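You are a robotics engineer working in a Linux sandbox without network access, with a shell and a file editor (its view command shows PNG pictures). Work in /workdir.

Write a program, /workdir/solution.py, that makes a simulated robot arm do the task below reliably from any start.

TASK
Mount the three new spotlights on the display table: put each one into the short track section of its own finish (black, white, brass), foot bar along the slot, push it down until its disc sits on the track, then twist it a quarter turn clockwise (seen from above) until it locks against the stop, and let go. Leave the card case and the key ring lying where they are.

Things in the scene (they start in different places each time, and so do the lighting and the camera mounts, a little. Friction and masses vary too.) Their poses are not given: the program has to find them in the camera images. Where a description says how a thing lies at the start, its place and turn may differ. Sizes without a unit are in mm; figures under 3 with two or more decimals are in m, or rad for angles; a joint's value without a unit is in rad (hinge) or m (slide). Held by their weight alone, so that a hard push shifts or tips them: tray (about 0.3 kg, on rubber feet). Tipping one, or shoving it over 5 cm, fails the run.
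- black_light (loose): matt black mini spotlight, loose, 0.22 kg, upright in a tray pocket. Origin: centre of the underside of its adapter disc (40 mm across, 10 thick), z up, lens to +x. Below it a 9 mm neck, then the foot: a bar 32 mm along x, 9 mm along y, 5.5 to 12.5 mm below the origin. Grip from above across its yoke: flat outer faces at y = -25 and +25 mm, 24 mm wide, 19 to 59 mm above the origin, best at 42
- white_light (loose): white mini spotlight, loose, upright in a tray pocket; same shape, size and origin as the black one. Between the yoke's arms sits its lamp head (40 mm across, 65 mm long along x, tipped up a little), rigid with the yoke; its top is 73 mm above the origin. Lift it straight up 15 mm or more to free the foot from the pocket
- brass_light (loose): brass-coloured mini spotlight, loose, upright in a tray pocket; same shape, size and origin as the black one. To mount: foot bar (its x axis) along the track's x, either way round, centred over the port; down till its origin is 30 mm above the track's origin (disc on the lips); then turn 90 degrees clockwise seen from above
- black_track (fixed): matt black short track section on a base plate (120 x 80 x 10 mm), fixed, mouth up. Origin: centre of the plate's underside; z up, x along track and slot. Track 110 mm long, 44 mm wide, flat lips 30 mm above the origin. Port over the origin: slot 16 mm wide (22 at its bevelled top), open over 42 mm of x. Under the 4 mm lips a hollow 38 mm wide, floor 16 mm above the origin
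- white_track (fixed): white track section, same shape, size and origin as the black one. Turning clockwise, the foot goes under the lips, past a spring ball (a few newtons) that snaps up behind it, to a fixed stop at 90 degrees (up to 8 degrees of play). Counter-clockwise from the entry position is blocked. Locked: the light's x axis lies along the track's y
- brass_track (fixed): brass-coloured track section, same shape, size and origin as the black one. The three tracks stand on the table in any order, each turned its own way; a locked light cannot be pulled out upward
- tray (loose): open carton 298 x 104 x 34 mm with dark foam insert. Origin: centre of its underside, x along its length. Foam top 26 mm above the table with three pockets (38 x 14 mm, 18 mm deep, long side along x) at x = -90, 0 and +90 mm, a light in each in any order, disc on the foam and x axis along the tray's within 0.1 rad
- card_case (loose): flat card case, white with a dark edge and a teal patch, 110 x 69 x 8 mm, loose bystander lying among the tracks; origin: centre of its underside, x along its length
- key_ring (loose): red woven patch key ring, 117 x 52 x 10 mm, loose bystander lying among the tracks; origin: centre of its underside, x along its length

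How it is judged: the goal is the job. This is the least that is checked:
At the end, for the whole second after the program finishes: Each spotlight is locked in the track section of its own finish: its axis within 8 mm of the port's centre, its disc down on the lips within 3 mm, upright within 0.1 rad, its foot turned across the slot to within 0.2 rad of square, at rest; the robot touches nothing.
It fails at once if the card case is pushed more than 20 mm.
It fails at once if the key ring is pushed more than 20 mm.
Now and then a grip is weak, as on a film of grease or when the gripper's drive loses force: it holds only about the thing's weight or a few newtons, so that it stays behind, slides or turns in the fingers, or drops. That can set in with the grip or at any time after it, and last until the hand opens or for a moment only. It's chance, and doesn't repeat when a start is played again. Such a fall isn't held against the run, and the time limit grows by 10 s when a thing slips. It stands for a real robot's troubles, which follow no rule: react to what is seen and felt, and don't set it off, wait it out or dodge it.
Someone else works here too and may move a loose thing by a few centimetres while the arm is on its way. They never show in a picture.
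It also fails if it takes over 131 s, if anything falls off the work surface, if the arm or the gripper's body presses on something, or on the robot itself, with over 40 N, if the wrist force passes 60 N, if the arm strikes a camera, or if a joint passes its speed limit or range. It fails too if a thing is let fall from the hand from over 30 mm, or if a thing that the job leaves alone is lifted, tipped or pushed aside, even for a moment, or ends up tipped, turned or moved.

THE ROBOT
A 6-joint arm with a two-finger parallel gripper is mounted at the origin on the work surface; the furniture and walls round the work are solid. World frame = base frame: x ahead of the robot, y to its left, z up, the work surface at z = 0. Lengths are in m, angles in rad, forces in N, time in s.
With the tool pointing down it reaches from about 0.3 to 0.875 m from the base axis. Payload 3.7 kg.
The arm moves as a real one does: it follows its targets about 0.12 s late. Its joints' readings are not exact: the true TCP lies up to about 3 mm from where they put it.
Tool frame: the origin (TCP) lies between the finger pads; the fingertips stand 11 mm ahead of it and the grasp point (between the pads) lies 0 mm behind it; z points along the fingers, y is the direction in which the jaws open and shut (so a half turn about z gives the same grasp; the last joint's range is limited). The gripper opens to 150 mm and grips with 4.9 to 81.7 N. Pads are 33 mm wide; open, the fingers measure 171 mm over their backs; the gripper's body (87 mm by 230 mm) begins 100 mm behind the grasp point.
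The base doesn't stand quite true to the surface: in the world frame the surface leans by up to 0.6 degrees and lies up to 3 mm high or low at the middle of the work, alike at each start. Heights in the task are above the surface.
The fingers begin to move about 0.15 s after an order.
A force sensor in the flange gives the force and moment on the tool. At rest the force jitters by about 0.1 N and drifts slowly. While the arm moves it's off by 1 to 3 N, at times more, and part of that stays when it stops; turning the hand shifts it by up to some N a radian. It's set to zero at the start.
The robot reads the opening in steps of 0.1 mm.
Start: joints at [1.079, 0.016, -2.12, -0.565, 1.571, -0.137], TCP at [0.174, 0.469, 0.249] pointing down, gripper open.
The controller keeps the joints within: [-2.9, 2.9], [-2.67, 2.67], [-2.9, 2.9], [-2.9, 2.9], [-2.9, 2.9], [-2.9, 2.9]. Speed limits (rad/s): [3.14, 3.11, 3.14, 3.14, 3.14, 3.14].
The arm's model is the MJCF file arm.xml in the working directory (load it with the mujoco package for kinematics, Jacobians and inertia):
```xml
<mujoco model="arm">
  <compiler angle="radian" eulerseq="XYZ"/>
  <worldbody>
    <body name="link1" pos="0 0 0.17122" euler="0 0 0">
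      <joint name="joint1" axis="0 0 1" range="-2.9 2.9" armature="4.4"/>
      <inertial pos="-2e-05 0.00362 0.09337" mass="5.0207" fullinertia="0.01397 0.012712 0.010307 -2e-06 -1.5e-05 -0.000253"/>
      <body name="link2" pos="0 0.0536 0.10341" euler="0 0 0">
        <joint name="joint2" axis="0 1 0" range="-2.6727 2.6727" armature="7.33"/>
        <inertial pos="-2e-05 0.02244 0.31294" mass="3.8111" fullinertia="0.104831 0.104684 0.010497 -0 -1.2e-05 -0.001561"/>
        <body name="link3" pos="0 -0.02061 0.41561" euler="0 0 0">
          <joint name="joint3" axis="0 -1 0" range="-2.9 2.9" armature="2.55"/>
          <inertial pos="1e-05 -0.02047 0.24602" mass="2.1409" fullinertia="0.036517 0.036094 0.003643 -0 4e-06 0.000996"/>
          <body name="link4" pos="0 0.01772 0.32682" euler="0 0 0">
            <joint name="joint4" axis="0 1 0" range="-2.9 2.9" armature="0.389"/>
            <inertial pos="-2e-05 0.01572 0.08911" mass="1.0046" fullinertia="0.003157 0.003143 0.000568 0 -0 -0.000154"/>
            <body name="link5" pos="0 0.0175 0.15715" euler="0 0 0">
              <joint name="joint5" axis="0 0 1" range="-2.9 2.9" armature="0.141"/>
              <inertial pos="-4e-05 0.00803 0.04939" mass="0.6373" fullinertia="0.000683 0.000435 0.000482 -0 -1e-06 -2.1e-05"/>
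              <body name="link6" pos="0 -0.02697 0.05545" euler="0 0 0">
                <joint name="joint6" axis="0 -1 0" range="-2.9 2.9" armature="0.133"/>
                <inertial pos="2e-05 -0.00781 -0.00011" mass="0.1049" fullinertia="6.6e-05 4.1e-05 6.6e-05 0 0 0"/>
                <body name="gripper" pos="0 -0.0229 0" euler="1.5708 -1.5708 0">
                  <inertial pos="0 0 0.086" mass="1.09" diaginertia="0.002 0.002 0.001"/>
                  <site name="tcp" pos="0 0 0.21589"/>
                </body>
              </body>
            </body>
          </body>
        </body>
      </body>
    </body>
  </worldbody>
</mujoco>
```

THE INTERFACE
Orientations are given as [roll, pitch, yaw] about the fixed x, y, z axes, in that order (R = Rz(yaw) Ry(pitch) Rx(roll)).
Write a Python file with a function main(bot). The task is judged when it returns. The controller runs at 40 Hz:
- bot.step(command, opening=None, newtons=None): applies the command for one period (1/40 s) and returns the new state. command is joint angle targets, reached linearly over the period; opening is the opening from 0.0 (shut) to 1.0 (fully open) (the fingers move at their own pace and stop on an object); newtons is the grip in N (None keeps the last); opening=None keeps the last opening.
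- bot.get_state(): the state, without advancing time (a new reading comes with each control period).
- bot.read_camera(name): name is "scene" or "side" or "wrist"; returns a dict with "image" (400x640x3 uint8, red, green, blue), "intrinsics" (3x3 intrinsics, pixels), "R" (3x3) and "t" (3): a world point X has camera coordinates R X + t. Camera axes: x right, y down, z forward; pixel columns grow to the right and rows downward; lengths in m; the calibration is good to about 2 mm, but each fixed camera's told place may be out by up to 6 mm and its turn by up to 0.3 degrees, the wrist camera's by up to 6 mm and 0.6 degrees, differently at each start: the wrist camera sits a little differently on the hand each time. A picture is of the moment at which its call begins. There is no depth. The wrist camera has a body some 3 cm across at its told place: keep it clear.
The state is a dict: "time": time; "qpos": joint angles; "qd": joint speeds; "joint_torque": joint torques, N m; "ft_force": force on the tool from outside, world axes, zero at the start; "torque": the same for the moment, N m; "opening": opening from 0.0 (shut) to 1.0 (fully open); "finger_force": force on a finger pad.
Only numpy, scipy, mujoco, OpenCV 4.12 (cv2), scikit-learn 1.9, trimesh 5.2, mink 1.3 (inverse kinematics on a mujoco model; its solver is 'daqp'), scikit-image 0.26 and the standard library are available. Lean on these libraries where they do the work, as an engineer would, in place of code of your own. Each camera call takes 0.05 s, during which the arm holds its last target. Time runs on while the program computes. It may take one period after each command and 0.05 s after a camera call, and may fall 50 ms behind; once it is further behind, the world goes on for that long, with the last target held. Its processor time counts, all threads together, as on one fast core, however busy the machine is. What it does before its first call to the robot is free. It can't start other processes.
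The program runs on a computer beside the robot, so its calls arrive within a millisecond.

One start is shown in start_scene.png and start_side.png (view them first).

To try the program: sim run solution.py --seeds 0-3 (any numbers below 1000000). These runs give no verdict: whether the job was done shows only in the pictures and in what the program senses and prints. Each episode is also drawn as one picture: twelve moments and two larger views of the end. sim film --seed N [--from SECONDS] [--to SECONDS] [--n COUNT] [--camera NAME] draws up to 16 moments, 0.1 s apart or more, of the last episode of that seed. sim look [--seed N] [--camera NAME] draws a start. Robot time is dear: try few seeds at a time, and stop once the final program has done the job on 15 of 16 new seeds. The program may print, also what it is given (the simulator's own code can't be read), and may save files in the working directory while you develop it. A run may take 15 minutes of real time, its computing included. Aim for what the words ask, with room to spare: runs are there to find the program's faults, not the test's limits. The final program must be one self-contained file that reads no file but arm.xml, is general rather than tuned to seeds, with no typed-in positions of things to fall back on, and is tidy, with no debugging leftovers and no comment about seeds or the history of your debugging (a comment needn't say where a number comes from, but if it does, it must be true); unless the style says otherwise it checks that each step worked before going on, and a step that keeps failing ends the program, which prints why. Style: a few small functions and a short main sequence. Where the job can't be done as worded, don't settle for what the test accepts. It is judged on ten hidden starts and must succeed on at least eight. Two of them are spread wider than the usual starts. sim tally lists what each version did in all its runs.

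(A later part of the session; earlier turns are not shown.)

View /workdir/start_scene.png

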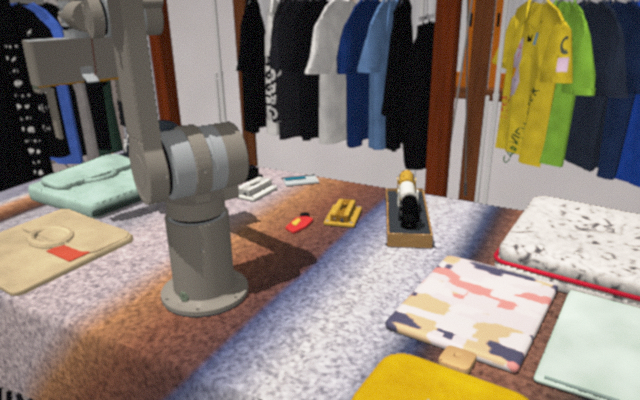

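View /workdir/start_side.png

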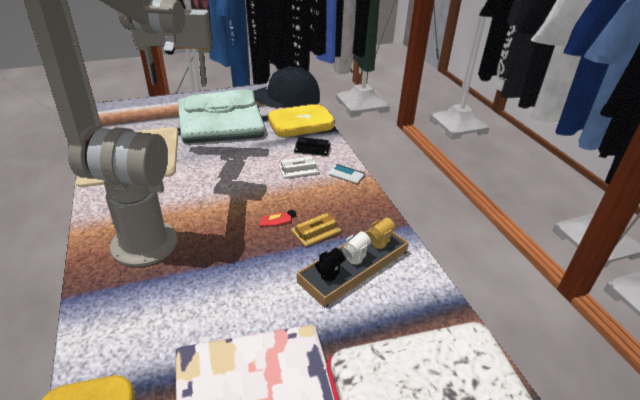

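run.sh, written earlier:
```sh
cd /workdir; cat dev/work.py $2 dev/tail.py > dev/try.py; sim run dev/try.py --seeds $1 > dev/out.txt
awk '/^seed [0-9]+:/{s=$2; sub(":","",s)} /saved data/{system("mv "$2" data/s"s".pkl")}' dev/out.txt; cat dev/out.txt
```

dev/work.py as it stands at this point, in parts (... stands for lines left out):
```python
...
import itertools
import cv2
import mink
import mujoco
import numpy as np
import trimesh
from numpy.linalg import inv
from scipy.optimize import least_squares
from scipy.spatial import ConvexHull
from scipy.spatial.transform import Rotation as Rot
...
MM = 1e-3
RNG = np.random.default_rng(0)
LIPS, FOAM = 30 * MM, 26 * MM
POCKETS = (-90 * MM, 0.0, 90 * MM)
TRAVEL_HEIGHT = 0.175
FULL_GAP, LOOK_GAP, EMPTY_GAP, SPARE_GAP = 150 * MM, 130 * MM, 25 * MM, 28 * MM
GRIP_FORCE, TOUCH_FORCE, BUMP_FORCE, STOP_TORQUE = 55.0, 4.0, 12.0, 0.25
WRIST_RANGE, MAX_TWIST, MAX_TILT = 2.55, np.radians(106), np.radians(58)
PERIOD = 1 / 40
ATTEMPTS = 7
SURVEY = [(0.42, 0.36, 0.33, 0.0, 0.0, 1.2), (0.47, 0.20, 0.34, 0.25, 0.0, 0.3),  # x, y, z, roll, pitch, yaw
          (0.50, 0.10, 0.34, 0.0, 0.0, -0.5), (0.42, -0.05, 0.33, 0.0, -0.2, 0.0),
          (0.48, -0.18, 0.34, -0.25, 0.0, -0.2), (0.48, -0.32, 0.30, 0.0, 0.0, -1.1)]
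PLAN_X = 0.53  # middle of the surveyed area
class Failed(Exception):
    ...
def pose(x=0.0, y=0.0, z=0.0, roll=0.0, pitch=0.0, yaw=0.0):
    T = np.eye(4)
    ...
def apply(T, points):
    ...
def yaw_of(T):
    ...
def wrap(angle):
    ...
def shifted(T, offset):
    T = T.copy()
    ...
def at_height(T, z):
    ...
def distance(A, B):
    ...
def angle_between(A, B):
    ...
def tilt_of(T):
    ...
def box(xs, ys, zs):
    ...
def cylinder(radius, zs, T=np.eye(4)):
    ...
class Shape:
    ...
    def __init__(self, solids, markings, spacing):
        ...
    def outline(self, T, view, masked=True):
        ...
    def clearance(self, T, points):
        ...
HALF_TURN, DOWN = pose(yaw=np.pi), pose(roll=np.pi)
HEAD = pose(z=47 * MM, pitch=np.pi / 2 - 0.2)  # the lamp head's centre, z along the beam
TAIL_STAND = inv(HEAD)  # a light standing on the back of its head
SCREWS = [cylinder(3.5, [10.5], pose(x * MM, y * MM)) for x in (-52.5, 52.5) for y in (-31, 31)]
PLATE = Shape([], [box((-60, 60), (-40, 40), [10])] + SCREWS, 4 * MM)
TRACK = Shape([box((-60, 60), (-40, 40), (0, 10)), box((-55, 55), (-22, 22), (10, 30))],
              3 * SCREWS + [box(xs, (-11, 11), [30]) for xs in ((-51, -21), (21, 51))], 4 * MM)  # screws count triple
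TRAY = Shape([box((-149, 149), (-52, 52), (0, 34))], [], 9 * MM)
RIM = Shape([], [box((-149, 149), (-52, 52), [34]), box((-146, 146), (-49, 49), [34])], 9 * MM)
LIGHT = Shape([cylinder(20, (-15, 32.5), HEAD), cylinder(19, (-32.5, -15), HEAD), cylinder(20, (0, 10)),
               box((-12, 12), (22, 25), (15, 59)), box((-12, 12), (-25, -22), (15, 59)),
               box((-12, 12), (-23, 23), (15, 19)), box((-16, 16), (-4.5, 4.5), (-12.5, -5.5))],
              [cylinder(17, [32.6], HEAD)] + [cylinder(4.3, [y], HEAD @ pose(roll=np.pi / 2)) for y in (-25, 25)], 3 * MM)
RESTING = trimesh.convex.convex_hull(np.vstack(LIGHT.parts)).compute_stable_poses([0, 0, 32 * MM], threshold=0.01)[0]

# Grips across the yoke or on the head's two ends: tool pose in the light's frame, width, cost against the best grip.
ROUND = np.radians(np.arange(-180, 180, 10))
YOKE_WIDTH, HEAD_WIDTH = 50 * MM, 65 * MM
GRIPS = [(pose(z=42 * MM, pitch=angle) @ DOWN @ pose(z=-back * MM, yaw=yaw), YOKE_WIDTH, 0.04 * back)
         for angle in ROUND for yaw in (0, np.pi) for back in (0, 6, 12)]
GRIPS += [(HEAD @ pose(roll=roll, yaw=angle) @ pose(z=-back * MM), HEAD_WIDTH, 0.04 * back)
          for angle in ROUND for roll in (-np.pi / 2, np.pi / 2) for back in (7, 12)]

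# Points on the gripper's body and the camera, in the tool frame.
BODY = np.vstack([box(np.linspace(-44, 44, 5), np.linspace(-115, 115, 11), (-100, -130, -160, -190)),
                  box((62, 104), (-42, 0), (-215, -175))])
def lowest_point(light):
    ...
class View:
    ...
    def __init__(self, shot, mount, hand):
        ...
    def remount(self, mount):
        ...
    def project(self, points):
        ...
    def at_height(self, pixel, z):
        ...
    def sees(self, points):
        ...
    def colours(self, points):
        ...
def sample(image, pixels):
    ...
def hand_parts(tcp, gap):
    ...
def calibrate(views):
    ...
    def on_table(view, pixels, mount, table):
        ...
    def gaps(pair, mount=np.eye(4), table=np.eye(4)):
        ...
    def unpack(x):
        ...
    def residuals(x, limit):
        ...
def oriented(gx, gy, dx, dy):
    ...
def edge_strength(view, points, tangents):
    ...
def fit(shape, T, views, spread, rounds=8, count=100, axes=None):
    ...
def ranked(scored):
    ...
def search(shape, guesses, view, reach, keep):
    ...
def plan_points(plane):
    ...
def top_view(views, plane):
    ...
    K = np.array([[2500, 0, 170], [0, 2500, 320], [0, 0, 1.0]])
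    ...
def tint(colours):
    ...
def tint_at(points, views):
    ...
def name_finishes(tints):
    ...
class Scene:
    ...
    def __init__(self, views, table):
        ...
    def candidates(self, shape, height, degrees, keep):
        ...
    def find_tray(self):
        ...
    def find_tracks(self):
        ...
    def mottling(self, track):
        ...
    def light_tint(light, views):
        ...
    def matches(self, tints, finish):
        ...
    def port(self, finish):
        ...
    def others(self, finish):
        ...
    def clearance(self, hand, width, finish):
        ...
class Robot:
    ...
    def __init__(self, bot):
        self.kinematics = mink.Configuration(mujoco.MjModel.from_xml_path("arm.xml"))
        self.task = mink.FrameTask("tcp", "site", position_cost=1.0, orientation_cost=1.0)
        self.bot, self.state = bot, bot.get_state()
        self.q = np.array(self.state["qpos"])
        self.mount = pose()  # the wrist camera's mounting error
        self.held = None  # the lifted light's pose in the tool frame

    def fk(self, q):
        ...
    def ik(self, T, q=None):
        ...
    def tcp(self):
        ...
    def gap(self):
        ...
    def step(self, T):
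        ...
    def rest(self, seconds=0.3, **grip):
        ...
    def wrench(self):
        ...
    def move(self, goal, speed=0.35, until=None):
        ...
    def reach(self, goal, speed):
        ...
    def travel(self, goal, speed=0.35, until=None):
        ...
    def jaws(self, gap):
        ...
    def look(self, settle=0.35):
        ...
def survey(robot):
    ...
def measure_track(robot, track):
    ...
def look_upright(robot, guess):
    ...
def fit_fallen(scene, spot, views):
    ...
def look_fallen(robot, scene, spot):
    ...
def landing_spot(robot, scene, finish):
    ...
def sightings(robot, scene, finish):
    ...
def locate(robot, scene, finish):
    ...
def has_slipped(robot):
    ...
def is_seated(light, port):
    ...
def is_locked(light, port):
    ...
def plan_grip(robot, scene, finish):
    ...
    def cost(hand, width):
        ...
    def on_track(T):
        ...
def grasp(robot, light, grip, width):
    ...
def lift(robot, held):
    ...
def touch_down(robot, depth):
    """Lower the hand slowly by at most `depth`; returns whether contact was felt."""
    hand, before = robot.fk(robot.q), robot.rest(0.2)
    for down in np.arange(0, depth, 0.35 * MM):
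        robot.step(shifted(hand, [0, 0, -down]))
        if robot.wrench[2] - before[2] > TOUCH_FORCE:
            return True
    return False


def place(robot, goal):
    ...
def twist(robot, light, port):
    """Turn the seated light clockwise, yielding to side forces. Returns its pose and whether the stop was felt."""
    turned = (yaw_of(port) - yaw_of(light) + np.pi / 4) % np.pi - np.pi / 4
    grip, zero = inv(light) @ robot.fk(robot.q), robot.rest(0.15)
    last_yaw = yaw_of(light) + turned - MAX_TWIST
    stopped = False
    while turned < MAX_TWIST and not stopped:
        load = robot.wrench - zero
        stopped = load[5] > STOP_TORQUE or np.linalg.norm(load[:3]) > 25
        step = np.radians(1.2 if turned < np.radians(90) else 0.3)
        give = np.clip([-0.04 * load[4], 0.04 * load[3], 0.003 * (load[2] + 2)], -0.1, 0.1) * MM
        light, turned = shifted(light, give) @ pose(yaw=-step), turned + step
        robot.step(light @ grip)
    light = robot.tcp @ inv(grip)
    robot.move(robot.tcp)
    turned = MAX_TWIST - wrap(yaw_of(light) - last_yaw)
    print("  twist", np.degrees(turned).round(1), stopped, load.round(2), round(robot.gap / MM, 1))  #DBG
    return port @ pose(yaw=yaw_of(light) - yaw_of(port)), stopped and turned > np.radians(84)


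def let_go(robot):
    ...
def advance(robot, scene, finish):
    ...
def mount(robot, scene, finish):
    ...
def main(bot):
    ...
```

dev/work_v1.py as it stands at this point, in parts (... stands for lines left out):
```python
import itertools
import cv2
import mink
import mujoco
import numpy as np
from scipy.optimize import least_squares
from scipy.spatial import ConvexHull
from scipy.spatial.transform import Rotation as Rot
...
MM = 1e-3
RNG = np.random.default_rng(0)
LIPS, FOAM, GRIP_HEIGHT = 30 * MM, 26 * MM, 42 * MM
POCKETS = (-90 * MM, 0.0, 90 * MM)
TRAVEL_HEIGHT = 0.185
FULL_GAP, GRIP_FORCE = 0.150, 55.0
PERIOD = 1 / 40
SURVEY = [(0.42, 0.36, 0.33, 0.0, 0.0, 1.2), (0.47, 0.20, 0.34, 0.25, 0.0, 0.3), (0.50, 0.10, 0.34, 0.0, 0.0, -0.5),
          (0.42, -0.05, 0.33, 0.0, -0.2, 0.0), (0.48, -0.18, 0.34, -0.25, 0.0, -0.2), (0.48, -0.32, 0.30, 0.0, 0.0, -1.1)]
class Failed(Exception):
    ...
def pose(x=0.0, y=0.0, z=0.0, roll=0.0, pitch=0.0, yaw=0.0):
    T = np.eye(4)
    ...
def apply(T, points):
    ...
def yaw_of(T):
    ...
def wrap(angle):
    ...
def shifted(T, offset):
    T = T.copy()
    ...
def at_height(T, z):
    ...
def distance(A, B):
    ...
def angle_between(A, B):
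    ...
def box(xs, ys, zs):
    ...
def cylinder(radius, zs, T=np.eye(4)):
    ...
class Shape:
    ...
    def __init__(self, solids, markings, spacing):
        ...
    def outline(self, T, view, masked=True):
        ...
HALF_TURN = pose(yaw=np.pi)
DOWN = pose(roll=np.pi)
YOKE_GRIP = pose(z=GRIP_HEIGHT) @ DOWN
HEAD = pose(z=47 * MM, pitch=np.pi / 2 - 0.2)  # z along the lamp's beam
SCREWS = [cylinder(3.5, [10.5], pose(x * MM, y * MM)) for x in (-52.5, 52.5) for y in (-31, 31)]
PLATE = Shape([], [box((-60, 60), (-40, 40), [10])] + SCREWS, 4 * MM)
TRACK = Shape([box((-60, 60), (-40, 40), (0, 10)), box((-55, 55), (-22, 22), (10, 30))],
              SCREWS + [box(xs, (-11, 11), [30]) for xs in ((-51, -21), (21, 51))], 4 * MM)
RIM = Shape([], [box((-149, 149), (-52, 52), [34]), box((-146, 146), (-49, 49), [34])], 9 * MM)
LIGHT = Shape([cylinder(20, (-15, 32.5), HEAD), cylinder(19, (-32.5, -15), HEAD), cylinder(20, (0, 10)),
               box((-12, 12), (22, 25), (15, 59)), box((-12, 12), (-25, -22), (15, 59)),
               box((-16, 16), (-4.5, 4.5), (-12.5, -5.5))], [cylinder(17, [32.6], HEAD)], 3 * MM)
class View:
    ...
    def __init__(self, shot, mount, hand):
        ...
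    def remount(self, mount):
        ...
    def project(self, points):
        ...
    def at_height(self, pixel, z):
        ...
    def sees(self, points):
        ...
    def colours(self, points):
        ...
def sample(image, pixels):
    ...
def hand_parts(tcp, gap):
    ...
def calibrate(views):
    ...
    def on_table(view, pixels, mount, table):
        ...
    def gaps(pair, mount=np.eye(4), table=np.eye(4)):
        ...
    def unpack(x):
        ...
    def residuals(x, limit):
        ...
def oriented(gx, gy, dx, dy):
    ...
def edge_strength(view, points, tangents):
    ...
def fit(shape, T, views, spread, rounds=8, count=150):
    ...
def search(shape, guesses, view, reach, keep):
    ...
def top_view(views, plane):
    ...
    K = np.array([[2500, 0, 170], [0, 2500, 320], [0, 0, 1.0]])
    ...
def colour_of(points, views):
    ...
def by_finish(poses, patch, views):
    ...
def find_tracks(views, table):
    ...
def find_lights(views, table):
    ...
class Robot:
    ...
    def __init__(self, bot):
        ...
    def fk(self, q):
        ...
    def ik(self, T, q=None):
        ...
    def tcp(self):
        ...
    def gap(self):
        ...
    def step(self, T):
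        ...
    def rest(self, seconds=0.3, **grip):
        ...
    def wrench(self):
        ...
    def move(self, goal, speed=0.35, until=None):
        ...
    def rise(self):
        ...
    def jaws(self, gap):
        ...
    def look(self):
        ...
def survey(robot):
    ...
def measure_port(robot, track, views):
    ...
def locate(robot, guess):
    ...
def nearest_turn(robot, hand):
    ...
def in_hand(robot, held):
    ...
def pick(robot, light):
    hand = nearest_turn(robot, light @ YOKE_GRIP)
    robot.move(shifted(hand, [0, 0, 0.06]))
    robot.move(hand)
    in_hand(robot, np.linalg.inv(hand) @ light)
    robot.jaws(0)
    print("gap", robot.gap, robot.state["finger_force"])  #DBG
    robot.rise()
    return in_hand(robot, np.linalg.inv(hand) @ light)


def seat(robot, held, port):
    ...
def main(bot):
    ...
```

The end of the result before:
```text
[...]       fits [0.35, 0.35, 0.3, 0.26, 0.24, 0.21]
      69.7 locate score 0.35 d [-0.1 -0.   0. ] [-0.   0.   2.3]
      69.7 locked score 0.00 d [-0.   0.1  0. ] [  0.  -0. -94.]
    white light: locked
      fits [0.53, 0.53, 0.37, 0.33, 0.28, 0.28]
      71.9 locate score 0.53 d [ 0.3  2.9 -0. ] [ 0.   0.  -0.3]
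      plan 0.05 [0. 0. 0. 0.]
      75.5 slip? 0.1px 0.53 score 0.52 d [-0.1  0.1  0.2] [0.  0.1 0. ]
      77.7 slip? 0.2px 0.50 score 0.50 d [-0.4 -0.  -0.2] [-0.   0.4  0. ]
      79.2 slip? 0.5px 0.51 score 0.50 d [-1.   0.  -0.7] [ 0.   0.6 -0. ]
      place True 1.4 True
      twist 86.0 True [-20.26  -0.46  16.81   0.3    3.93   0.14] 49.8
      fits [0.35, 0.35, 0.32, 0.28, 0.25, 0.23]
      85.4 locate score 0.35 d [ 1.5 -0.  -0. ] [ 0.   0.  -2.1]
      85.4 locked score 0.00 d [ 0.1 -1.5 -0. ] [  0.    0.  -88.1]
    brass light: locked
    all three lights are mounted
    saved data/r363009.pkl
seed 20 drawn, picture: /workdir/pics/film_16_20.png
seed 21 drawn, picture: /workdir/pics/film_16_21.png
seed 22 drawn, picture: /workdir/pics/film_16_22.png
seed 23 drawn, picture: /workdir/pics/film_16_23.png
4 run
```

```bash
cd /workdir; dev/py "
for s in range(20,24):
  L=pickle.load(open(f'data/s{s}.pkl','rb'))[1]; print([(round(r['time'],2),round(np.linalg.norm(r['ft_force']))) for q,r in L if np.linalg.norm(r['ft_force'])>30])
log(21,54.1,57.4,2)"
```

```text
[(29.07, 33), (29.09, 37), (29.12, 36), (29.14, 33), (29.17, 31), (45.38, 30), (45.4, 37), (45.42, 42), (45.45, 48), (45.48, 48), (45.5, 44), (45.52, 40), (45.55, 39), (45.58, 37), (45.6, 32), (68.38, 33), (68.41, 41), (68.43, 44), (68.46, 44), (68.48, 40), (68.51, 36), (68.53, 35), (68.56, 33)]
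[(56.3, 31), (56.33, 43), (56.35, 51), (56.38, 52), (56.4, 52), (56.42, 50), (56.45, 45), (56.48, 43), (56.5, 41), (56.52, 39), (56.55, 32), (72.11, 31), (72.13, 38), (72.16, 48), (72.18, 53), (72.21, 51), (72.23, 46), (72.26, 42), (72.28, 40), (72.31, 39), (72.33, 33)]
[(58.36, 36), (58.38, 41), (58.41, 46), (58.43, 47), (58.46, 44), (58.48, 41), (58.51, 38), (58.53, 37), (58.56, 35), (58.58, 31), (81.58, 41), (81.6, 48), (81.62, 49), (81.65, 44), (81.67, 41), (81.7, 38), (81.72, 37), (81.75, 34)]
[(61.02, 37), (61.05, 47), (61.08, 52), (61.1, 53), (61.12, 50), (61.15, 46), (61.17, 43), (61.2, 42), (61.23, 40), (61.25, 36), (82.87, 36), (82.89, 44), (82.92, 47), (82.94, 48), (82.97, 46), (82.99, 43), (83.02, 40), (83.04, 39), (83.07, 35)]
54.12 [548.4  34.6  72.3] cz 70.9 yaw -4.7/-4.7 [ 0.1 -1.4 -2.1] [0.01 0.   0.04] 49.8 55.0
54.17 [548.4  34.6  71.6] cz 70.2 yaw -4.7/-4.7 [-0.2 -1.4 -1.8] [0.02 0.   0.04] 49.8 55.0
54.23 [548.4  34.6  70.9] cz 69.5 yaw -4.7/-4.7 [-0.2 -1.6 -1.8] [0.02 0.   0.05] 49.8 55.0
54.27 [548.4  34.6  70.2] cz 68.8 yaw -4.7/-4.7 [-0.  -1.5 -2.1] [0.02 0.   0.05] 49.8 55.0
54.33 [549.   34.6  70.2] cz 68.4 yaw -4.7/-4.7 [-1.5 -1.2  7. ] [0.16 0.51 0.05] 49.8 55.0
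54.38 [549.5  34.6  70.2] cz 68.4 yaw -4.7/-4.7 [-2.9 -1.6 12.2] [0.2  0.97 0.05] 49.8 55.0
54.42 [549.8  34.5  70.2] cz 68.4 yaw -4.7/-4.7 [-3.  -1.5 12.5] [0.2  1.07 0.05] 49.8 55.0
54.48 [549.8  34.5  70.2] cz 68.4 yaw -4.7/-5.9 [-3.2 -1.5 11.9] [0.2  1.05 0.06] 49.8 55.0
54.52 [549.9  34.5  70.2] cz 68.5 yaw -5.1/-8.3 [-0.7 -2.5  8.3] [0.04 0.33 0.1 ] 49.8 55.0
54.58 [549.9  34.5  70.2] cz 68.4 yaw -6.6/-10.7 [-1.2 -2.7  8.2] [-0.03  0.21  0.09] 49.8 55.0
54.62 [549.9  34.5  70.2] cz 68.4 yaw -8.5/-13.1 [ 0.1 -1.8  9. ] [-0.    0.22  0.09] 49.8 55.0
54.67 [550.   34.5  70.2] cz 68.4 yaw -10.6/-15.5 [-0.8 -1.5  9.6] [0.02 0.23 0.08] 49.8 55.0
54.73 [550.   34.5  70.2] cz 68.4 yaw -12.9/-17.9 [-1.  -1.4  9.1] [0.05 0.23 0.09] 49.8 55.0
54.77 [550.   34.5  70.2] cz 68.4 yaw -15.3/-20.3 [-1.1 -1.5 10.4] [0.07 0.26 0.08] 49.8 55.0
54.83 [550.   34.5  70.2] cz 68.4 yaw -17.7/-22.7 [-1.2 -1.1  9.7] [0.16 0.24 0.09] 49.8 55.0
54.88 [550.1  34.6  70.2] cz 68.4 yaw -20.0/-25.1 [-0.8 -1.3  9.1] [0.4 0.1 0.1] 49.8 55.0
54.92 [550.2  34.7  70.2] cz 68.4 yaw -22.4/-27.5 [ 0.4 -0.2  8. ] [ 0.55 -0.14  0.11] 49.8 55.0
54.98 [550.3  34.8  70.2] cz 68.4 yaw -24.8/-29.9 [0.7 0.4 8.4] [ 0.65 -0.19  0.12] 49.8 55.0
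55.02 [550.4  34.8  70.2] cz 68.4 yaw -27.2/-32.3 [ 0.1 -1.6  8.6] [ 0.59 -0.16  0.11] 49.8 55.0
55.08 [550.6  34.8  70.2] cz 68.4 yaw -29.6/-34.7 [-0.4 -1.1  8. ] [ 0.48 -0.11  0.1 ] 49.8 55.0
55.12 [550.7  34.8  70.2] cz 68.3 yaw -32.0/-37.1 [-0.5 -1.6  8.3] [ 0.42 -0.06  0.09] 49.8 55.0
55.17 [550.8  34.8  70.2] cz 68.3 yaw -34.4/-39.5 [-0.8 -1.4  8.2] [ 0.33 -0.01  0.09] 49.8 55.0
55.23 [550.8  34.8  70.2] cz 68.3 yaw -36.8/-41.9 [-1.3 -0.7  8.1] [0.3  0.05 0.09] 49.8 55.0
55.27 [550.9  34.7  70.2] cz 68.3 yaw -39.3/-44.3 [-1.2 -1.5  8.6] [0.25 0.17 0.08] 49.8 55.0
55.33 [551.   34.7  70.2] cz 68.3 yaw -41.7/-46.7 [-2.7 -1.9  9.9] [0.18 0.36 0.08] 49.8 55.0
55.38 [551.   34.6  70.2] cz 68.3 yaw -44.1/-49.1 [-2.6 -2.3 10.1] [0.15 0.33 0.09] 49.8 55.0
55.42 [551.1  34.6  70.2] cz 68.3 yaw -46.5/-51.5 [-2.5 -2.3  9.7] [0.15 0.34 0.08] 49.8 55.0
55.48 [551.2  34.6  70.2] cz 68.3 yaw -48.9/-53.9 [-3.4 -2.4  9.8] [0.14 0.32 0.08] 49.8 55.0
55.52 [551.2  34.6  70.2] cz 68.3 yaw -51.3/-56.3 [-1.7 -1.9  8.3] [0.15 0.31 0.08] 49.8 55.0
55.58 [551.3  34.6  70.2] cz 68.3 yaw -53.7/-58.7 [-1.9 -1.9  9.1] [0.16 0.31 0.07] 49.8 55.0
55.62 [551.3  34.6  70.2] cz 68.3 yaw -56.0/-61.1 [-2.1 -1.1  9.4] [0.16 0.3  0.08] 49.8 55.0
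55.67 [551.4  34.6  70.2] cz 68.3 yaw -58.4/-63.5 [-1.4 -0.4  9.7] [0.17 0.28 0.07] 49.8 55.0
55.73 [551.5  34.6  70.2] cz 68.3 yaw -60.8/-65.9 [-1.5 -0.1  9.9] [0.16 0.27 0.08] 49.8 55.0
55.77 [551.5  34.6  70.2] cz 68.2 yaw -63.2/-68.3 [-2.  -0.6  9.8] [0.16 0.26 0.07] 49.8 55.0
55.83 [551.6  34.6  70.2] cz 68.2 yaw -65.6/-70.7 [-2.7 -0.8  9.7] [0.18 0.24 0.07] 49.8 55.0
55.88 [551.6  34.6  70.2] cz 68.2 yaw -68.0/-73.1 [-3.  -1.7  8.7] [0.18 0.21 0.07] 49.8 55.0
55.92 [551.7  34.6  70.2] cz 68.2 yaw -70.4/-75.5 [-2.  -1.1  8.3] [0.19 0.22 0.06] 49.8 55.0
55.98 [551.8  34.6  70.2] cz 68.2 yaw -72.8/-77.9 [-1.5 -1.1  8.9] [0.19 0.19 0.07] 49.8 55.0
56.02 [551.8  34.6  70.2] cz 68.2 yaw -75.2/-80.3 [-1.7 -1.6  8.2] [0.18 0.2  0.06] 49.8 55.0
56.08 [551.9  34.5  70.2] cz 68.2 yaw -77.6/-82.7 [-2.2 -0.3  8.4] [0.19 0.19 0.07] 49.8 55.0
56.12 [552.   34.5  70.2] cz 68.2 yaw -80.0/-85.1 [-3.4 -1.7  8.3] [0.19 0.22 0.06] 49.8 55.0
56.17 [552.   34.5  70.2] cz 68.2 yaw -82.4/-87.5 [-3.3 -1.7  9.3] [0.2  0.28 0.05] 49.8 55.0
56.23 [552.1  34.5  70.2] cz 68.2 yaw -84.8/-89.9 [-2.6 -1.2  9.3] [0.21 0.34 0.05] 49.8 55.0
56.27 [552.   34.6  70.2] cz 68.2 yaw -87.2/-92.3 [-9.9  0.5 17.5] [0.52 2.19 0.17] 49.8 55.0
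56.33 [551.9  34.7  70.1] cz 68.2 yaw -89.6/-94.7 [-24.1   1.9  35.5] [0.96 6.   0.38] 49.8 55.0
56.38 [551.6  34.9  70.1] cz 68.4 yaw -92.0/-95.8 [-29.4   2.   43.2] [1.24 7.81 0.53] 49.8 55.1
56.42 [551.2  35.   70.1] cz 68.7 yaw -93.9/-94.8 [-28.1   3.2  40.9] [1.34 7.29 0.51] 49.8 55.1
56.48 [551.   35.1  70.1] cz 69.2 yaw -94.5/-93.4 [-24.6   2.9  34.8] [1.26 6.28 0.4 ] 49.8 55.1
56.52 [551.   35.1  70.2] cz 69.7 yaw -94.1/-91.9 [-22.5   2.1  31.7] [1.12 5.66 0.1 ] 49.8 55.0
56.58 [551.1  35.   70.2] cz 70.1 yaw -93.2/-90.9 [-13.8   0.3  20.6] [0.71 3.32 0.04] 49.8 55.0
56.62 [551.2  35.   70.2] cz 70.1 yaw -92.1/-90.8 [-7.6 -0.6 10.2] [0.33 1.7  0.01] 49.8 55.0
56.67 [551.2  34.9  70.2] cz 70.1 yaw -91.5/-90.8 [-5.  -1.7  5.6] [0.23 1.02 0.  ] 49.8 55.0
56.73 [551.2  34.9  70.2] cz 70.1 yaw -91.1/-90.8 [-4.5 -1.4  4.5] [ 0.18  0.78 -0.  ] 49.8 55.0
56.77 [551.3  34.9  70.2] cz 70.1 yaw -91.0/-90.8 [-1.6 -1.5 -0. ] [0.01 0.02 0.01] 51.0 0.1
56.83 [551.3  34.8  70.1] cz 70.1 yaw -90.9/-90.8 [-1.7 -1.1 -0.4] [0.01 0.01 0.01] 56.9 0.0
56.88 [551.3  34.8  70. ] cz 70.1 yaw -90.8/-90.8 [-1.5 -1.5  0.1] [0.   0.   0.01] 64.8 0.0
56.92 [551.4  34.8  70. ] cz 70.1 yaw -90.8/-90.8 [-1.8 -1.5 -0.2] [ 0.   -0.02  0.01] 72.6 0.0
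56.98 [551.5  34.8  70. ] cz 70.1 yaw -90.8/-90.8 [-1.5 -1.6 -0.2] [ 0.   -0.02  0.01] 76.1 0.0
57.02 [551.6  34.8  70. ] cz 70.1 yaw -90.8/-90.8 [-1.3 -1.6 -0.4] [ 0.   -0.02  0.02] 77.3 0.0
57.08 [551.7  34.8  70.1] cz 70.1 yaw -90.8/-90.8 [-1.2 -1.7  0. ] [ 0.   -0.02  0.01] 77.8 0.0
57.12 [551.7  34.8  70.1] cz 70.1 yaw -90.8/-90.8 [-1.4 -1.7  0.1] [ 0.   -0.02  0.01] 77.9 0.0
57.17 [551.8  34.8  70.1] cz 70.1 yaw -90.8/-90.8 [-1.5 -1.4 -0.1] [-0.   -0.02  0.01] 77.9 0.0
57.23 [551.8  34.7  70.1] cz 70.1 yaw -90.8/-90.8 [-1.3 -1.5 -0.2] [-0.   -0.01  0.01] 78.1 0.0
57.27 [551.8  34.7  70.1] cz 70.6 yaw -90.8/-90.8 [-1.5 -1.5  0.1] [ 0.   -0.02  0.01] 78.1 0.0
57.33 [551.8  34.7  70.2] cz 74.3 yaw -90.8/-90.8 [-1.2 -1.7  0. ] [ 0.   -0.05  0.01] 78.1 0.0
57.38 [551.3  34.8  70.4] cz 80.6 yaw -90.8/-90.8 [-0.9 -1.6 -0.8] [-0.   -0.04  0.01] 78.1 0.0
```

```bash
cd /workdir; python - <<'E'
exec(open('dev/ed.py').read())
rep('''        self.held = None  # the lifted''','''        self.unloaded = np.zeros(6)  # the force and moment read just before the last contact
        self.held = None  # the lifted''')
between("    hand, before = robot.fk(robot.q), robot.rest(0.2)","def place",'''    hand, robot.unloaded = robot.fk(robot.q), robot.rest(0.2)
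    for down in np.arange(0, depth, 0.35 * MM):
        robot.step(shifted(hand, [0, 0, -down]))
        if (robot.wrench - robot.unloaded)[2] > TOUCH_FORCE:
            robot.step(shifted(hand, [0, 0, MM - down]))  # the order runs ahead of the arm
            return True
    return False


''')
rep("    robot.jaws(0)\n","    robot.unloaded = robot.wrench\n    robot.jaws(0)\n")
between("    grip, zero = inv(light)","    light = robot.tcp @ inv(grip)",'''    grip, last_yaw = inv(light) @ robot.fk(robot.q), yaw_of(light) + turned - MAX_TWIST
    stopped = False
    while turned < MAX_TWIST and not stopped:
        load = robot.wrench - robot.unloaded
        stopped = load[5] > STOP_TORQUE or np.linalg.norm(load[:3]) > 25
        free = turned < np.radians(84) and np.linalg.norm(load[3:5]) < 0.8
        step = np.radians(1.2 if free else 0.3)
        give = np.clip([-0.04 * load[4], 0.04 * load[3], 0.005 * (load[2] - 3)], -0.1, 0.1) * MM
        light, turned = shifted(light, give) @ pose(yaw=-step), turned + step
        robot.step(light @ grip)
''')
rep("YOKE_WIDTH, 0.04 * back)","YOKE_WIDTH, 0.04 * back + 0.01 * yaw)")
save()
E
echo "Robot.step=_s" >> dev/inj_drop.py
bash dev/run.sh 20-23 dev/inj_drop.py | grep -v "tints\|track \|tray \|port score"
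```

```text
seed 20: ran (90.79 s, 5.32 s of it while the program computed)
  peaks (forces smoothed over 0.04 s; joint_speed as a share of its limit): {'wrist_N': 11.22, 'joint_speed': 0.59}
  printed:
      fits [0.52, 0.52, 0.37, 0.26, 0.23, 0.2]
      16.4 locate score 0.52 d [0.5 0.7 0. ] [ 0.  -0.   2.1]
      plan 0.05 [0. 0. 0. 0.]
      17.5 near score 0.50 d [-0.1 -0.  -0.2] [-0.   0.  -0.1]
      18.7 near score 0.53 d [-0.2 -0.1 -0.1] [0.  0.  0.4]
      20.1 slip? 0.3px 0.49 score 0.49 d [-0.4 -0.   0.1] [-0.   0.4  0. ]
    INJECT drop 21.5167
    brass light: it dropped out of the fingers
    landing 0.7577103329325635 [ 0.43784542 -0.06207726  0.02654877]
      fits [0.4, 0.3, 0.3, 0.25, 0.24, 0.22, 0.21, 0.17]
      32.1 locate score 0.40 d [ -48.9  -66.4 -108.6] [-88.6  14.5 -16.7]
      plan 0.065 [89. 40. 51.  0.]
      35.2 near score 0.39 d [ 0.1  1.3 -0.7] [-0.1 -0.4  0.4]
      36.5 near score 0.38 d [-0.2  0.8 -0.5] [-0. -0.  0.]
      37.8 slip? 0.4px 0.38 score 0.39 d [-0.   1.7 -0.3] [ 0.6 -0.   0.1]
      40.8 slip? 1.1px 0.32 score 0.34 d [-0.3  3.1 -1.7] [-1.2  0.  -0.2]
      42.2 slip? 1.1px 0.29 score 0.32 d [-0.2  2.8 -1.6] [-1.4  0.  -0.3]
      place True 4.2 True
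      fits [0.47, 0.47, 0.31, 0.3, 0.29, 0.25]
      46.6 locate score 0.47 d [0.1 0.1 0. ] [0.  0.  0.9]
      47.5 near score 0.50 d [-0.4 -0.  -0.1] [ 0.   0.  -0.2]
      48.8 near score 0.49 d [-0.4 -0.2  0.7] [ 0.   0.  -0.5]
      twist 96.5 True [ 8.69 -3.41 -0.02  0.84 -1.99  0.33] 49.8
      fits [0.44, 0.44, 0.32, 0.29, 0.28, 0.26]
      54.7 locate score 0.44 d [0.  0.6 0. ] [ 0.  -0.   0.8]
      54.7 locked score 0.00 d [ 0.6 -0.1  0. ] [  0.    0.  -95.7]
    brass light: locked
      fits [0.59, 0.59, 0.41, 0.32, 0.28, 0.25]
      57.1 locate score 0.59 d [0.3 0.5 0. ] [ 0.  -0.   3.4]
      plan 0.05 [0. 0. 0. 0.]
      58.2 near score 0.58 d [-0.  -0.2 -0.2] [ 0.   0.  -0.1]
      59.4 near score 0.60 d [-0.2 -0.3 -0.1] [ 0.   0.  -0.1]
      60.8 slip? 0.2px 0.58 score 0.57 d [ 0.1 -0.1 -0.2] [ 0. -0. -0.]
      63.7 slip? 0.8px 0.57 score 0.57 d [ 1.7 -0.   1. ] [ 0.  -1.6 -0. ]
      65.2 slip? 0.5px 0.55 score 0.55 d [ 0.6 -0.2  0.3] [ 0.  -0.6 -0. ]
      place True -0.7 True
      twist 96.8 True [-1.88 -5.3  -1.1  -0.04 -0.09  0.39] 49.8
      fits [0.45, 0.45, 0.37, 0.24, 0.24, 0.24]
      72.4 locate score 0.45 d [ 0.8 -0.   0. ] [0.  0.  1.5]
      72.4 locked score 0.00 d [-0.1 -0.7  0. ] [  0.   -0.  -95.3]
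    black light: locked
      fits [0.51, 0.51, 0.39, 0.33, 0.27, 0.21]
      74.9 locate score 0.51 d [0.1 0.3 0. ] [ 0.  -0.   0.4]
      plan 0.05 [0. 0. 0. 0.]
      75.9 near score 0.50 d [0.5 0.  1.7] [-0. -0. -1.]
      77.2 near score 0.53 d [ 0.4 -0.   1. ] [-0.  -0.  -1.3]
      78.5 slip? 0.5px 0.49 score 0.50 d [1.3 0.  1.7] [-0.  -0.7 -0. ]
      81.1 slip? 0.5px 0.48 score 0.47 d [1.4 0.1 1.5] [ 0.  -0.7  0. ]
      82.5 slip? 0.5px 0.45 score 0.45 d [-0.6 -0.   0.1] [-0.   0.9  0. ]
      place True -0.2 True
      twist 95.3 True [ 1.48 -5.94 -1.26  0.06 -0.25  0.3 ] 50.0
      fits [0.35, 0.35, 0.28, 0.27, 0.26, 0.2]
      89.4 locate score 0.35 d [-0.5  0.   0. ] [ 0.   0.  -0.5]
      89.4 locked score 0.00 d [0.1 0.5 0. ] [ -0.    0.  -95.8]
    white light: locked
    all three lights are mounted
    saved data/r760525.pkl
seed 21: ran (54.67 s, 4.52 s of it while the program computed)
  peaks (forces smoothed over 0.04 s; joint_speed as a share of its limit): {'wrist_N': 7.64, 'joint_speed': 0.61}
  printed:
      fits [0.52, 0.52, 0.38, 0.33, 0.32, 0.26]
      17.7 locate score 0.52 d [-0.5  0.8 -0. ] [-0.   0.   1.3]
      plan 0.05 [0. 0. 0. 0.]
      18.7 near score 0.52 d [0.5 0.2 0.3] [0.  0.  0.8]
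      20.0 near score 0.53 d [0.8 0.3 1.3] [ 0.  -0.   0.3]
      21.4 slip? 4.5px 0.37 score 0.52 d [ 1.6 -0.2 -5.7] [-0.  -2.1  0. ]
    white light: it slid in the fingers on lifting
      fits [0.49, 0.49, 0.37, 0.3, 0.26, 0.24]
      25.3 locate score 0.49 d [-0.1  0.1  0. ] [ 0.  -0.   0.3]
      plan 0.05 [0. 0. 0. 0.]
      26.3 near score 0.55 d [1.  0.2 2. ] [0.  0.  0.8]
      27.6 near score 0.54 d [0.6 0.2 1.3] [0.  0.  0.2]
      28.9 slip? 1.0px 0.52 score 0.54 d [2.4 0.  1.9] [ 0.  -2.2  0. ]
    INJECT drop 29.7917
    white light: it dropped out of the fingers
    landing 0.817685517990472 [ 0.43185154 -0.14607117  0.02627796]
      fits [0.5, 0.5, 0.32, 0.3, 0.28, 0.27, 0.25, 0.23]
      40.4 locate score 0.50 d [-39.4  10.2 -68.8] [136.5 -86.4   6.7]
      plan 0.065 [161.  43.  43. 161.]
      43.7 near score 0.49 d [ 0.4 -0.8 -0.7] [ 0.1 -0.2 -0.4]
      44.9 near score 0.49 d [ 0.3 -0.5 -0.1] [ 0.1 -0.3 -0.4]
      46.3 slip? 1.1px 0.54 score 0.53 d [0.3 0.6 0.7] [ 1.  -0.   0.2]
      49.4 slip? 0.9px 0.42 score 0.46 d [-0.8  1.   2.3] [ 1.3 -0.   0.3]
      51.0 slip? 0.6px 0.37 score 0.41 d [-0.3  0.8  0.7] [ 1.2 -0.   0.2]
      place True 1.8 True
    stopped: the pose is out of reach
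    saved data/r536510.pkl
seed 22: ran (118.32 s, 13.69 s of it while the program computed)
  peaks (forces smoothed over 0.04 s; joint_speed as a share of its limit): {'wrist_N': 8.61, 'joint_speed': 0.57}
  printed:
      fits [0.55, 0.55, 0.42, 0.31, 0.3, 0.25]
      18.6 locate score 0.55 d [ 0.6  0.4 -0. ] [-0.   0.  -1.5]
      plan 0.05 [0. 0. 0. 0.]
      19.6 near score 0.55 d [ 0.2  0.2 -0.1] [ 0.   0.  -0.4]
      20.9 near score 0.57 d [0.1 0.  0.3] [ 0.  -0.  -0.9]
      22.2 slip? 1.3px 0.56 score 0.57 d [2.2 0.1 0.4] [ 0.  -2.3  0. ]
    INJECT drop 23.1833
    white light: it dropped out of the fingers
    landing 0.7509354170827095 [ 0.34185346 -0.20808333  0.02536442]
      fits [0.3, 0.28, 0.25, 0.24, 0.23, 0.22, 0.19, 0.19]
      34.0 locate score 0.30 d [-40.7 -54.9 -97.4] [-101.    -1.8    3.7]
      plan 0.065 [101.   3.   3. 101.]
      35.9 near score 0.26 d [-3.4 -2.   4.6] [-0.1  4.2  0.7]
    white light: it is no longer where it was seen
      fits [0.29, 0.27, 0.21, 0.21, 0.2, 0.19, 0.17, 0.16]
      41.6 locate score 0.29 d [-1.2  0.3 -0.1] [0.1 1.2 1.1]
      plan 0.065 [101.   4.   4. 101.]
      43.5 near score 0.27 d [-2.  -2.1  4.9] [-0.1  1.7  0.3]
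    white light: it is no longer where it was seen
      fits [0.32, 0.28, 0.23, 0.22, 0.21, 0.2, 0.17, 0.16]
      49.2 locate score 0.32 d [  0.6 -16.6   3.2] [-21.5  -1.1  -3.2]
      plan 0.065 [122.   6.   6. 122.]
      51.2 near score 0.32 d [ 0.1 -0.   0.5] [ 0.  -0.2 -0.1]
      52.5 near score 0.30 d [ 0.2 -1.1 -0.1] [ 0.1 -0.8 -0.4]
      53.9 slip? 4.1px 0.28 score 0.36 d [-0.8  7.2  1.4] [9.6 0.  1.9]
    white light: it slid in the fingers on lifting
      fits [0.35, 0.23, 0.22, 0.22, 0.21, 0.21, 0.19, 0.18]
      61.6 locate score 0.35 d [-0.6  5.9  0.1] [8.3 0.7 0.2]
      plan 0.065 [114.   5.   5. 114.]
      63.6 near score 0.33 d [0.2 0.8 0.7] [ 0. -0. -0.]
      64.9 near score 0.34 d [-0.3 -0.5  0.1] [-0.   0.3  0.1]
      66.2 slip? 0.8px 0.34 score 0.37 d [-0.6  2.2  0.9] [ 1.6 -0.   0.3]
      70.1 slip? 0.7px 0.36 score 0.38 d [-0.6  2.7  1.5] [1.2 0.  0.2]
      71.7 slip? 0.8px 0.31 score 0.34 d [-0.7  2.3  1.2] [1.4 0.  0.3]
      place True -1.9 True
      fits [0.23, 0.23, 0.21, 0.2, 0.2, 0.18, 0.18, 0.16]
    landing 0.6541964188915379 [0.55984406 0.29591469 0.02783423]
      fits [0.3, 0.24, 0.23, 0.22, 0.22, 0.22, 0.21, 0.21]
      89.8 locate score 0.30 d [-13.3  62.    3.3] [92.  20.9 14.8]
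      plan 0.065 [29. 14. 15.  0.]
      92.8 near score 0.30 d [ 1.6  1.6 -2. ] [ 0.4  0.3 -1.7]
      94.1 near score 0.30 d [ 0.9 -0.3  0. ] [ 0.4  0.3 -1.8]
    white light: poor grip: 44 mm wide, 52 N
      fits [0.39, 0.39, 0.31, 0.31, 0.3, 0.25, 0.24, 0.24]
     102.4 locate score 0.39 d [ -5.4 -24.3  -9.4] [-47.6  -3.1 -18.4]
      plan 0.065 [72. 22. 51.  0.]
     105.6 near score 0.39 d [ 0.3 -1.5  0.7] [-0.1 -0.3  0.3]
     106.9 near score 0.38 d [-0.9  2.   3.5] [ 0.2  1.2 -1. ]
     108.2 slip? 4.9px 0.38 score 0.42 d [ 0.1 -6.   4.2] [-2.4 -0.  -0.5]
     112.1 slip? 0.7px 0.38 score 0.39 d [-0.1  1.9 -0.5] [1.3 0.  0.3]
     113.5 slip? 1.5px 0.38 score 0.42 d [-0.5  1.  -0.8] [1.2 0.  0.2]
      place True 3.7 True
    stopped: gave up on the white light: poor grip: 44 mm wide, 52 N
    saved data/r966834.pkl
seed 23: ran (127.23 s, 5.83 s of it while the program computed)
  peaks (forces smoothed over 0.04 s; joint_speed as a share of its limit): {'wrist_N': 10.1, 'joint_speed': 0.63}
  printed:
      fits [0.62, 0.62, 0.45, 0.33, 0.31, 0.29]
      17.6 locate score 0.62 d [ 0.1  2.7 -0. ] [ 0.   0.  -1.6]
      plan 0.05 [0. 0. 0. 0.]
      18.5 near score 0.64 d [-0.2 -0.1 -0.8] [ 0.  -0.  -0.2]
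      19.8 near score 0.66 d [-0.4 -0.1 -0.3] [ 0.  -0.   0.1]
      21.2 slip? 0.5px 0.69 score 0.65 d [0.9 0.1 0.4] [ 0.  -1.1 -0. ]
    INJECT drop 22.6167
    black light: it dropped out of the fingers
    landing 0.8034822294937871 [ 0.54385363 -0.17407103  0.02679334]
      fits [0.54, 0.4, 0.38, 0.37, 0.36, 0.34, 0.31, 0.31]
      33.7 locate score 0.54 d [-107.6  -84.4 -116.1] [-39.4  58.7 -36.7]
      plan 0.065 [69. 28. 51.  0.]
      35.8 near score 0.59 d [ 0.8  0.8 -1.2] [-0.1 -0.3  0.2]
      37.1 near score 0.58 d [ 0.7  0.3 -0.9] [-0.1 -0.3  0.3]
      38.4 slip? 1.1px 0.52 score 0.56 d [ 1.1  1.9 -4. ] [ 0.2 -0.   0. ]
      41.8 slip? 0.9px 0.45 score 0.50 d [ 0.8  1.3 -3.8] [-0.7  0.  -0.1]
      43.2 slip? 1.9px 0.40 score 0.48 d [ 0.9  5.4 -4.5] [ 3.8 -0.   0.8]
      place True 5.3 True
      45.3 slip? 0.6px 0.41 score 0.45 d [ 0.4  1.6 -2.5] [0.4 0.  0.1]
      place True 5.3 True
      47.4 slip? 1.0px 0.42 score 0.46 d [ 0.1 -0.8 -1.8] [-1.7  0.  -0.3]
      place True 5.3 True
      49.5 slip? 2.2px 0.39 score 0.48 d [ 1.3  6.1 -5.7] [ 4.1 -0.   0.8]
      place True 5.3 True
      51.6 slip? 1.3px 0.40 score 0.46 d [ 0.6  0.3 -3.8] [-1.6  0.  -0.3]
      place True 5.3 True
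      53.7 slip? 1.5px 0.39 score 0.45 d [ 1.2  0.9 -5.1] [-1.5 -0.  -0.3]
      place True 15.7 True
    black light: it would not go down into the port
      fits [0.41, 0.4, 0.4, 0.37, 0.34, 0.34]
      58.5 locate score 0.41 d [2.7 4.8 0. ] [ 0.  -0.   4.6]
      plan 0.05 [0. 0. 0. 0.]
      59.5 near score 0.42 d [-0.1  0.  -0.9] [-0.   0.   1.5]
      60.8 near score 0.45 d [1.  0.6 0. ] [-0.   0.  -0.4]
      62.1 slip? 6.4px 0.48 score 0.62 d [ -0.8  -0.3 -12.9] [-0.  -2.5 -0. ]
    black light: it slid in the fingers on lifting
      fits [0.43, 0.42, 0.42, 0.36, 0.35, 0.33]
      65.4 locate score 0.43 d [ 0.8  2.2 -0. ] [-0.   0.  -0.9]
      plan 0.05 [0. 0. 0. 0.]
      66.3 near score 0.44 d [-0.8 -0.1 -3.3] [ 0.  -0.  -0.3]
      67.6 near score 0.47 d [ 0.4 -1.8 -1.1] [ 0. -0.  1.]
      68.9 slip? 6.3px 0.48 score 0.59 d [ -1.8  -0.3 -13.6] [ 0.  -1.6 -0. ]
      72.6 slip? 6.2px 0.47 score 0.68 d [ -1.7  -0.  -13.2] [ 0. -2.  0.]
      73.9 slip? 1.5px 0.63 score 0.63 d [-2.9  0.3 -1.9] [ 0.   2.9 -0. ]
      place True 2.4 False
      fits [0.52, 0.52, 0.44, 0.41, 0.36, 0.33]
      77.7 locate score 0.52 d [-2.6 -1.   0. ] [0.  0.  0.8]
      78.7 near score 0.56 d [-0.6  0.3 -0.6] [-0.  -0.  -0.1]
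      80.0 near score 0.58 d [-0.5  0.1  0.9] [-0.  -0.  -0.4]
      twist 71.7 True [-1.4  -1.7   5.49  0.36  1.77  0.25] 49.8
      fits [0.54, 0.54, 0.38, 0.36, 0.35, 0.33]
      84.6 locate score 0.54 d [ 4.4 -2.4 -0. ] [ 0.  -0.   1.3]
      85.6 near score 0.57 d [-0.7 -0.1 -0.1] [-0.   0.   0.6]
      86.9 near score 0.61 d [-0.6  0.1  1.3] [-0.   0.  -0.1]
      twist 97.6 True [-3.16  0.96  0.02  0.7   0.86  0.3 ] 50.3
      fits [0.56, 0.56, 0.35, 0.34, 0.33, 0.31]
      91.3 locate score 0.56 d [2.3 2.2 0. ] [-0.   0.   2.8]
      91.3 locked score 0.00 d [ 1.9 -2.6  0. ] [ -0.    0.  -94.8]
    black light: locked
      fits [0.56, 0.56, 0.42, 0.31, 0.24, 0.23]
      93.8 locate score 0.56 d [ 0.1  2.9 -0. ] [0.  0.  0.8]
      plan 0.05 [0. 0. 0. 0.]
      94.8 near score 0.52 d [ 0.1 -0.2  0.1] [ 0.  -0.  -0.8]
      96.1 near score 0.51 d [ 0.2 -0.4 -0. ] [ 0.  -0.  -1.5]
      97.4 slip? 2.1px 0.46 score 0.49 d [ 3.  -0.  -0.3] [ 0.  -3.7  0. ]
     100.8 slip? 0.4px 0.43 score 0.44 d [-0.4 -0.1 -1.2] [0.  0.2 0. ]
     102.3 slip? 0.8px 0.41 score 0.40 d [ 1.2 -0.  -0.2] [ 0.  -1.6  0. ]
      place True 0.9 True
      twist 95.6 True [-5.05 -1.98 -0.93  0.04 -0.23  0.26] 50.0
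      fits [0.34, 0.34, 0.29, 0.26, 0.23, 0.18]
     109.2 locate score 0.34 d [ 0.3 -0.2  0. ] [-0.   0.   2.5]
     109.2 locked score 0.00 d [-0.2 -0.3  0. ] [ -0.  -0. -93.]
    white light: locked
      fits [0.53, 0.53, 0.37, 0.32, 0.29, 0.26]
     111.4 locate score 0.53 d [ 0.5  2.6 -0. ] [ 0.  0. -1.]
      plan 0.05 [0. 0. 0. 0.]
     112.4 near score 0.54 d [-0.   0.2  0.7] [-0.   0.   0.5]
     113.7 near score 0.53 d [-0.2 -0.2  0.5] [-0.   0.   0.2]
     115.1 slip? 0.3px 0.54 score 0.52 d [-0.5 -0.  -0.2] [-0.   0.3 -0. ]
     117.3 slip? 0.3px 0.51 score 0.50 d [-0.7 -0.  -0.7] [-0.   0.4 -0. ]
     118.7 slip? 0.7px 0.51 score 0.50 d [-1.6 -0.  -1. ] [-0.   1.1 -0. ]
      place True 1.4 True
      twist 97.7 True [-4.53  0.57 -1.28  0.03 -0.6   0.37] 49.8
      fits [0.39, 0.39, 0.28, 0.28, 0.26, 0.23]
     125.8 locate score 0.39 d [-0.2  0.3  0. ] [-0.  -0.   2.5]
     125.8 locked score 0.00 d [0.3 0.2 0. ] [  0.    0.  -95.1]
    brass light: locked
    all three lights are mounted
    saved data/r363009.pkl
seed 20 drawn, picture: /workdir/pics/film_20_20.png
seed 21 drawn, picture: /workdir/pics/film_20_21.png
seed 22 drawn, picture: /workdir/pics/film_20_22.png
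seed 23 drawn, picture: /workdir/pics/film_20_23.png
4 run
```

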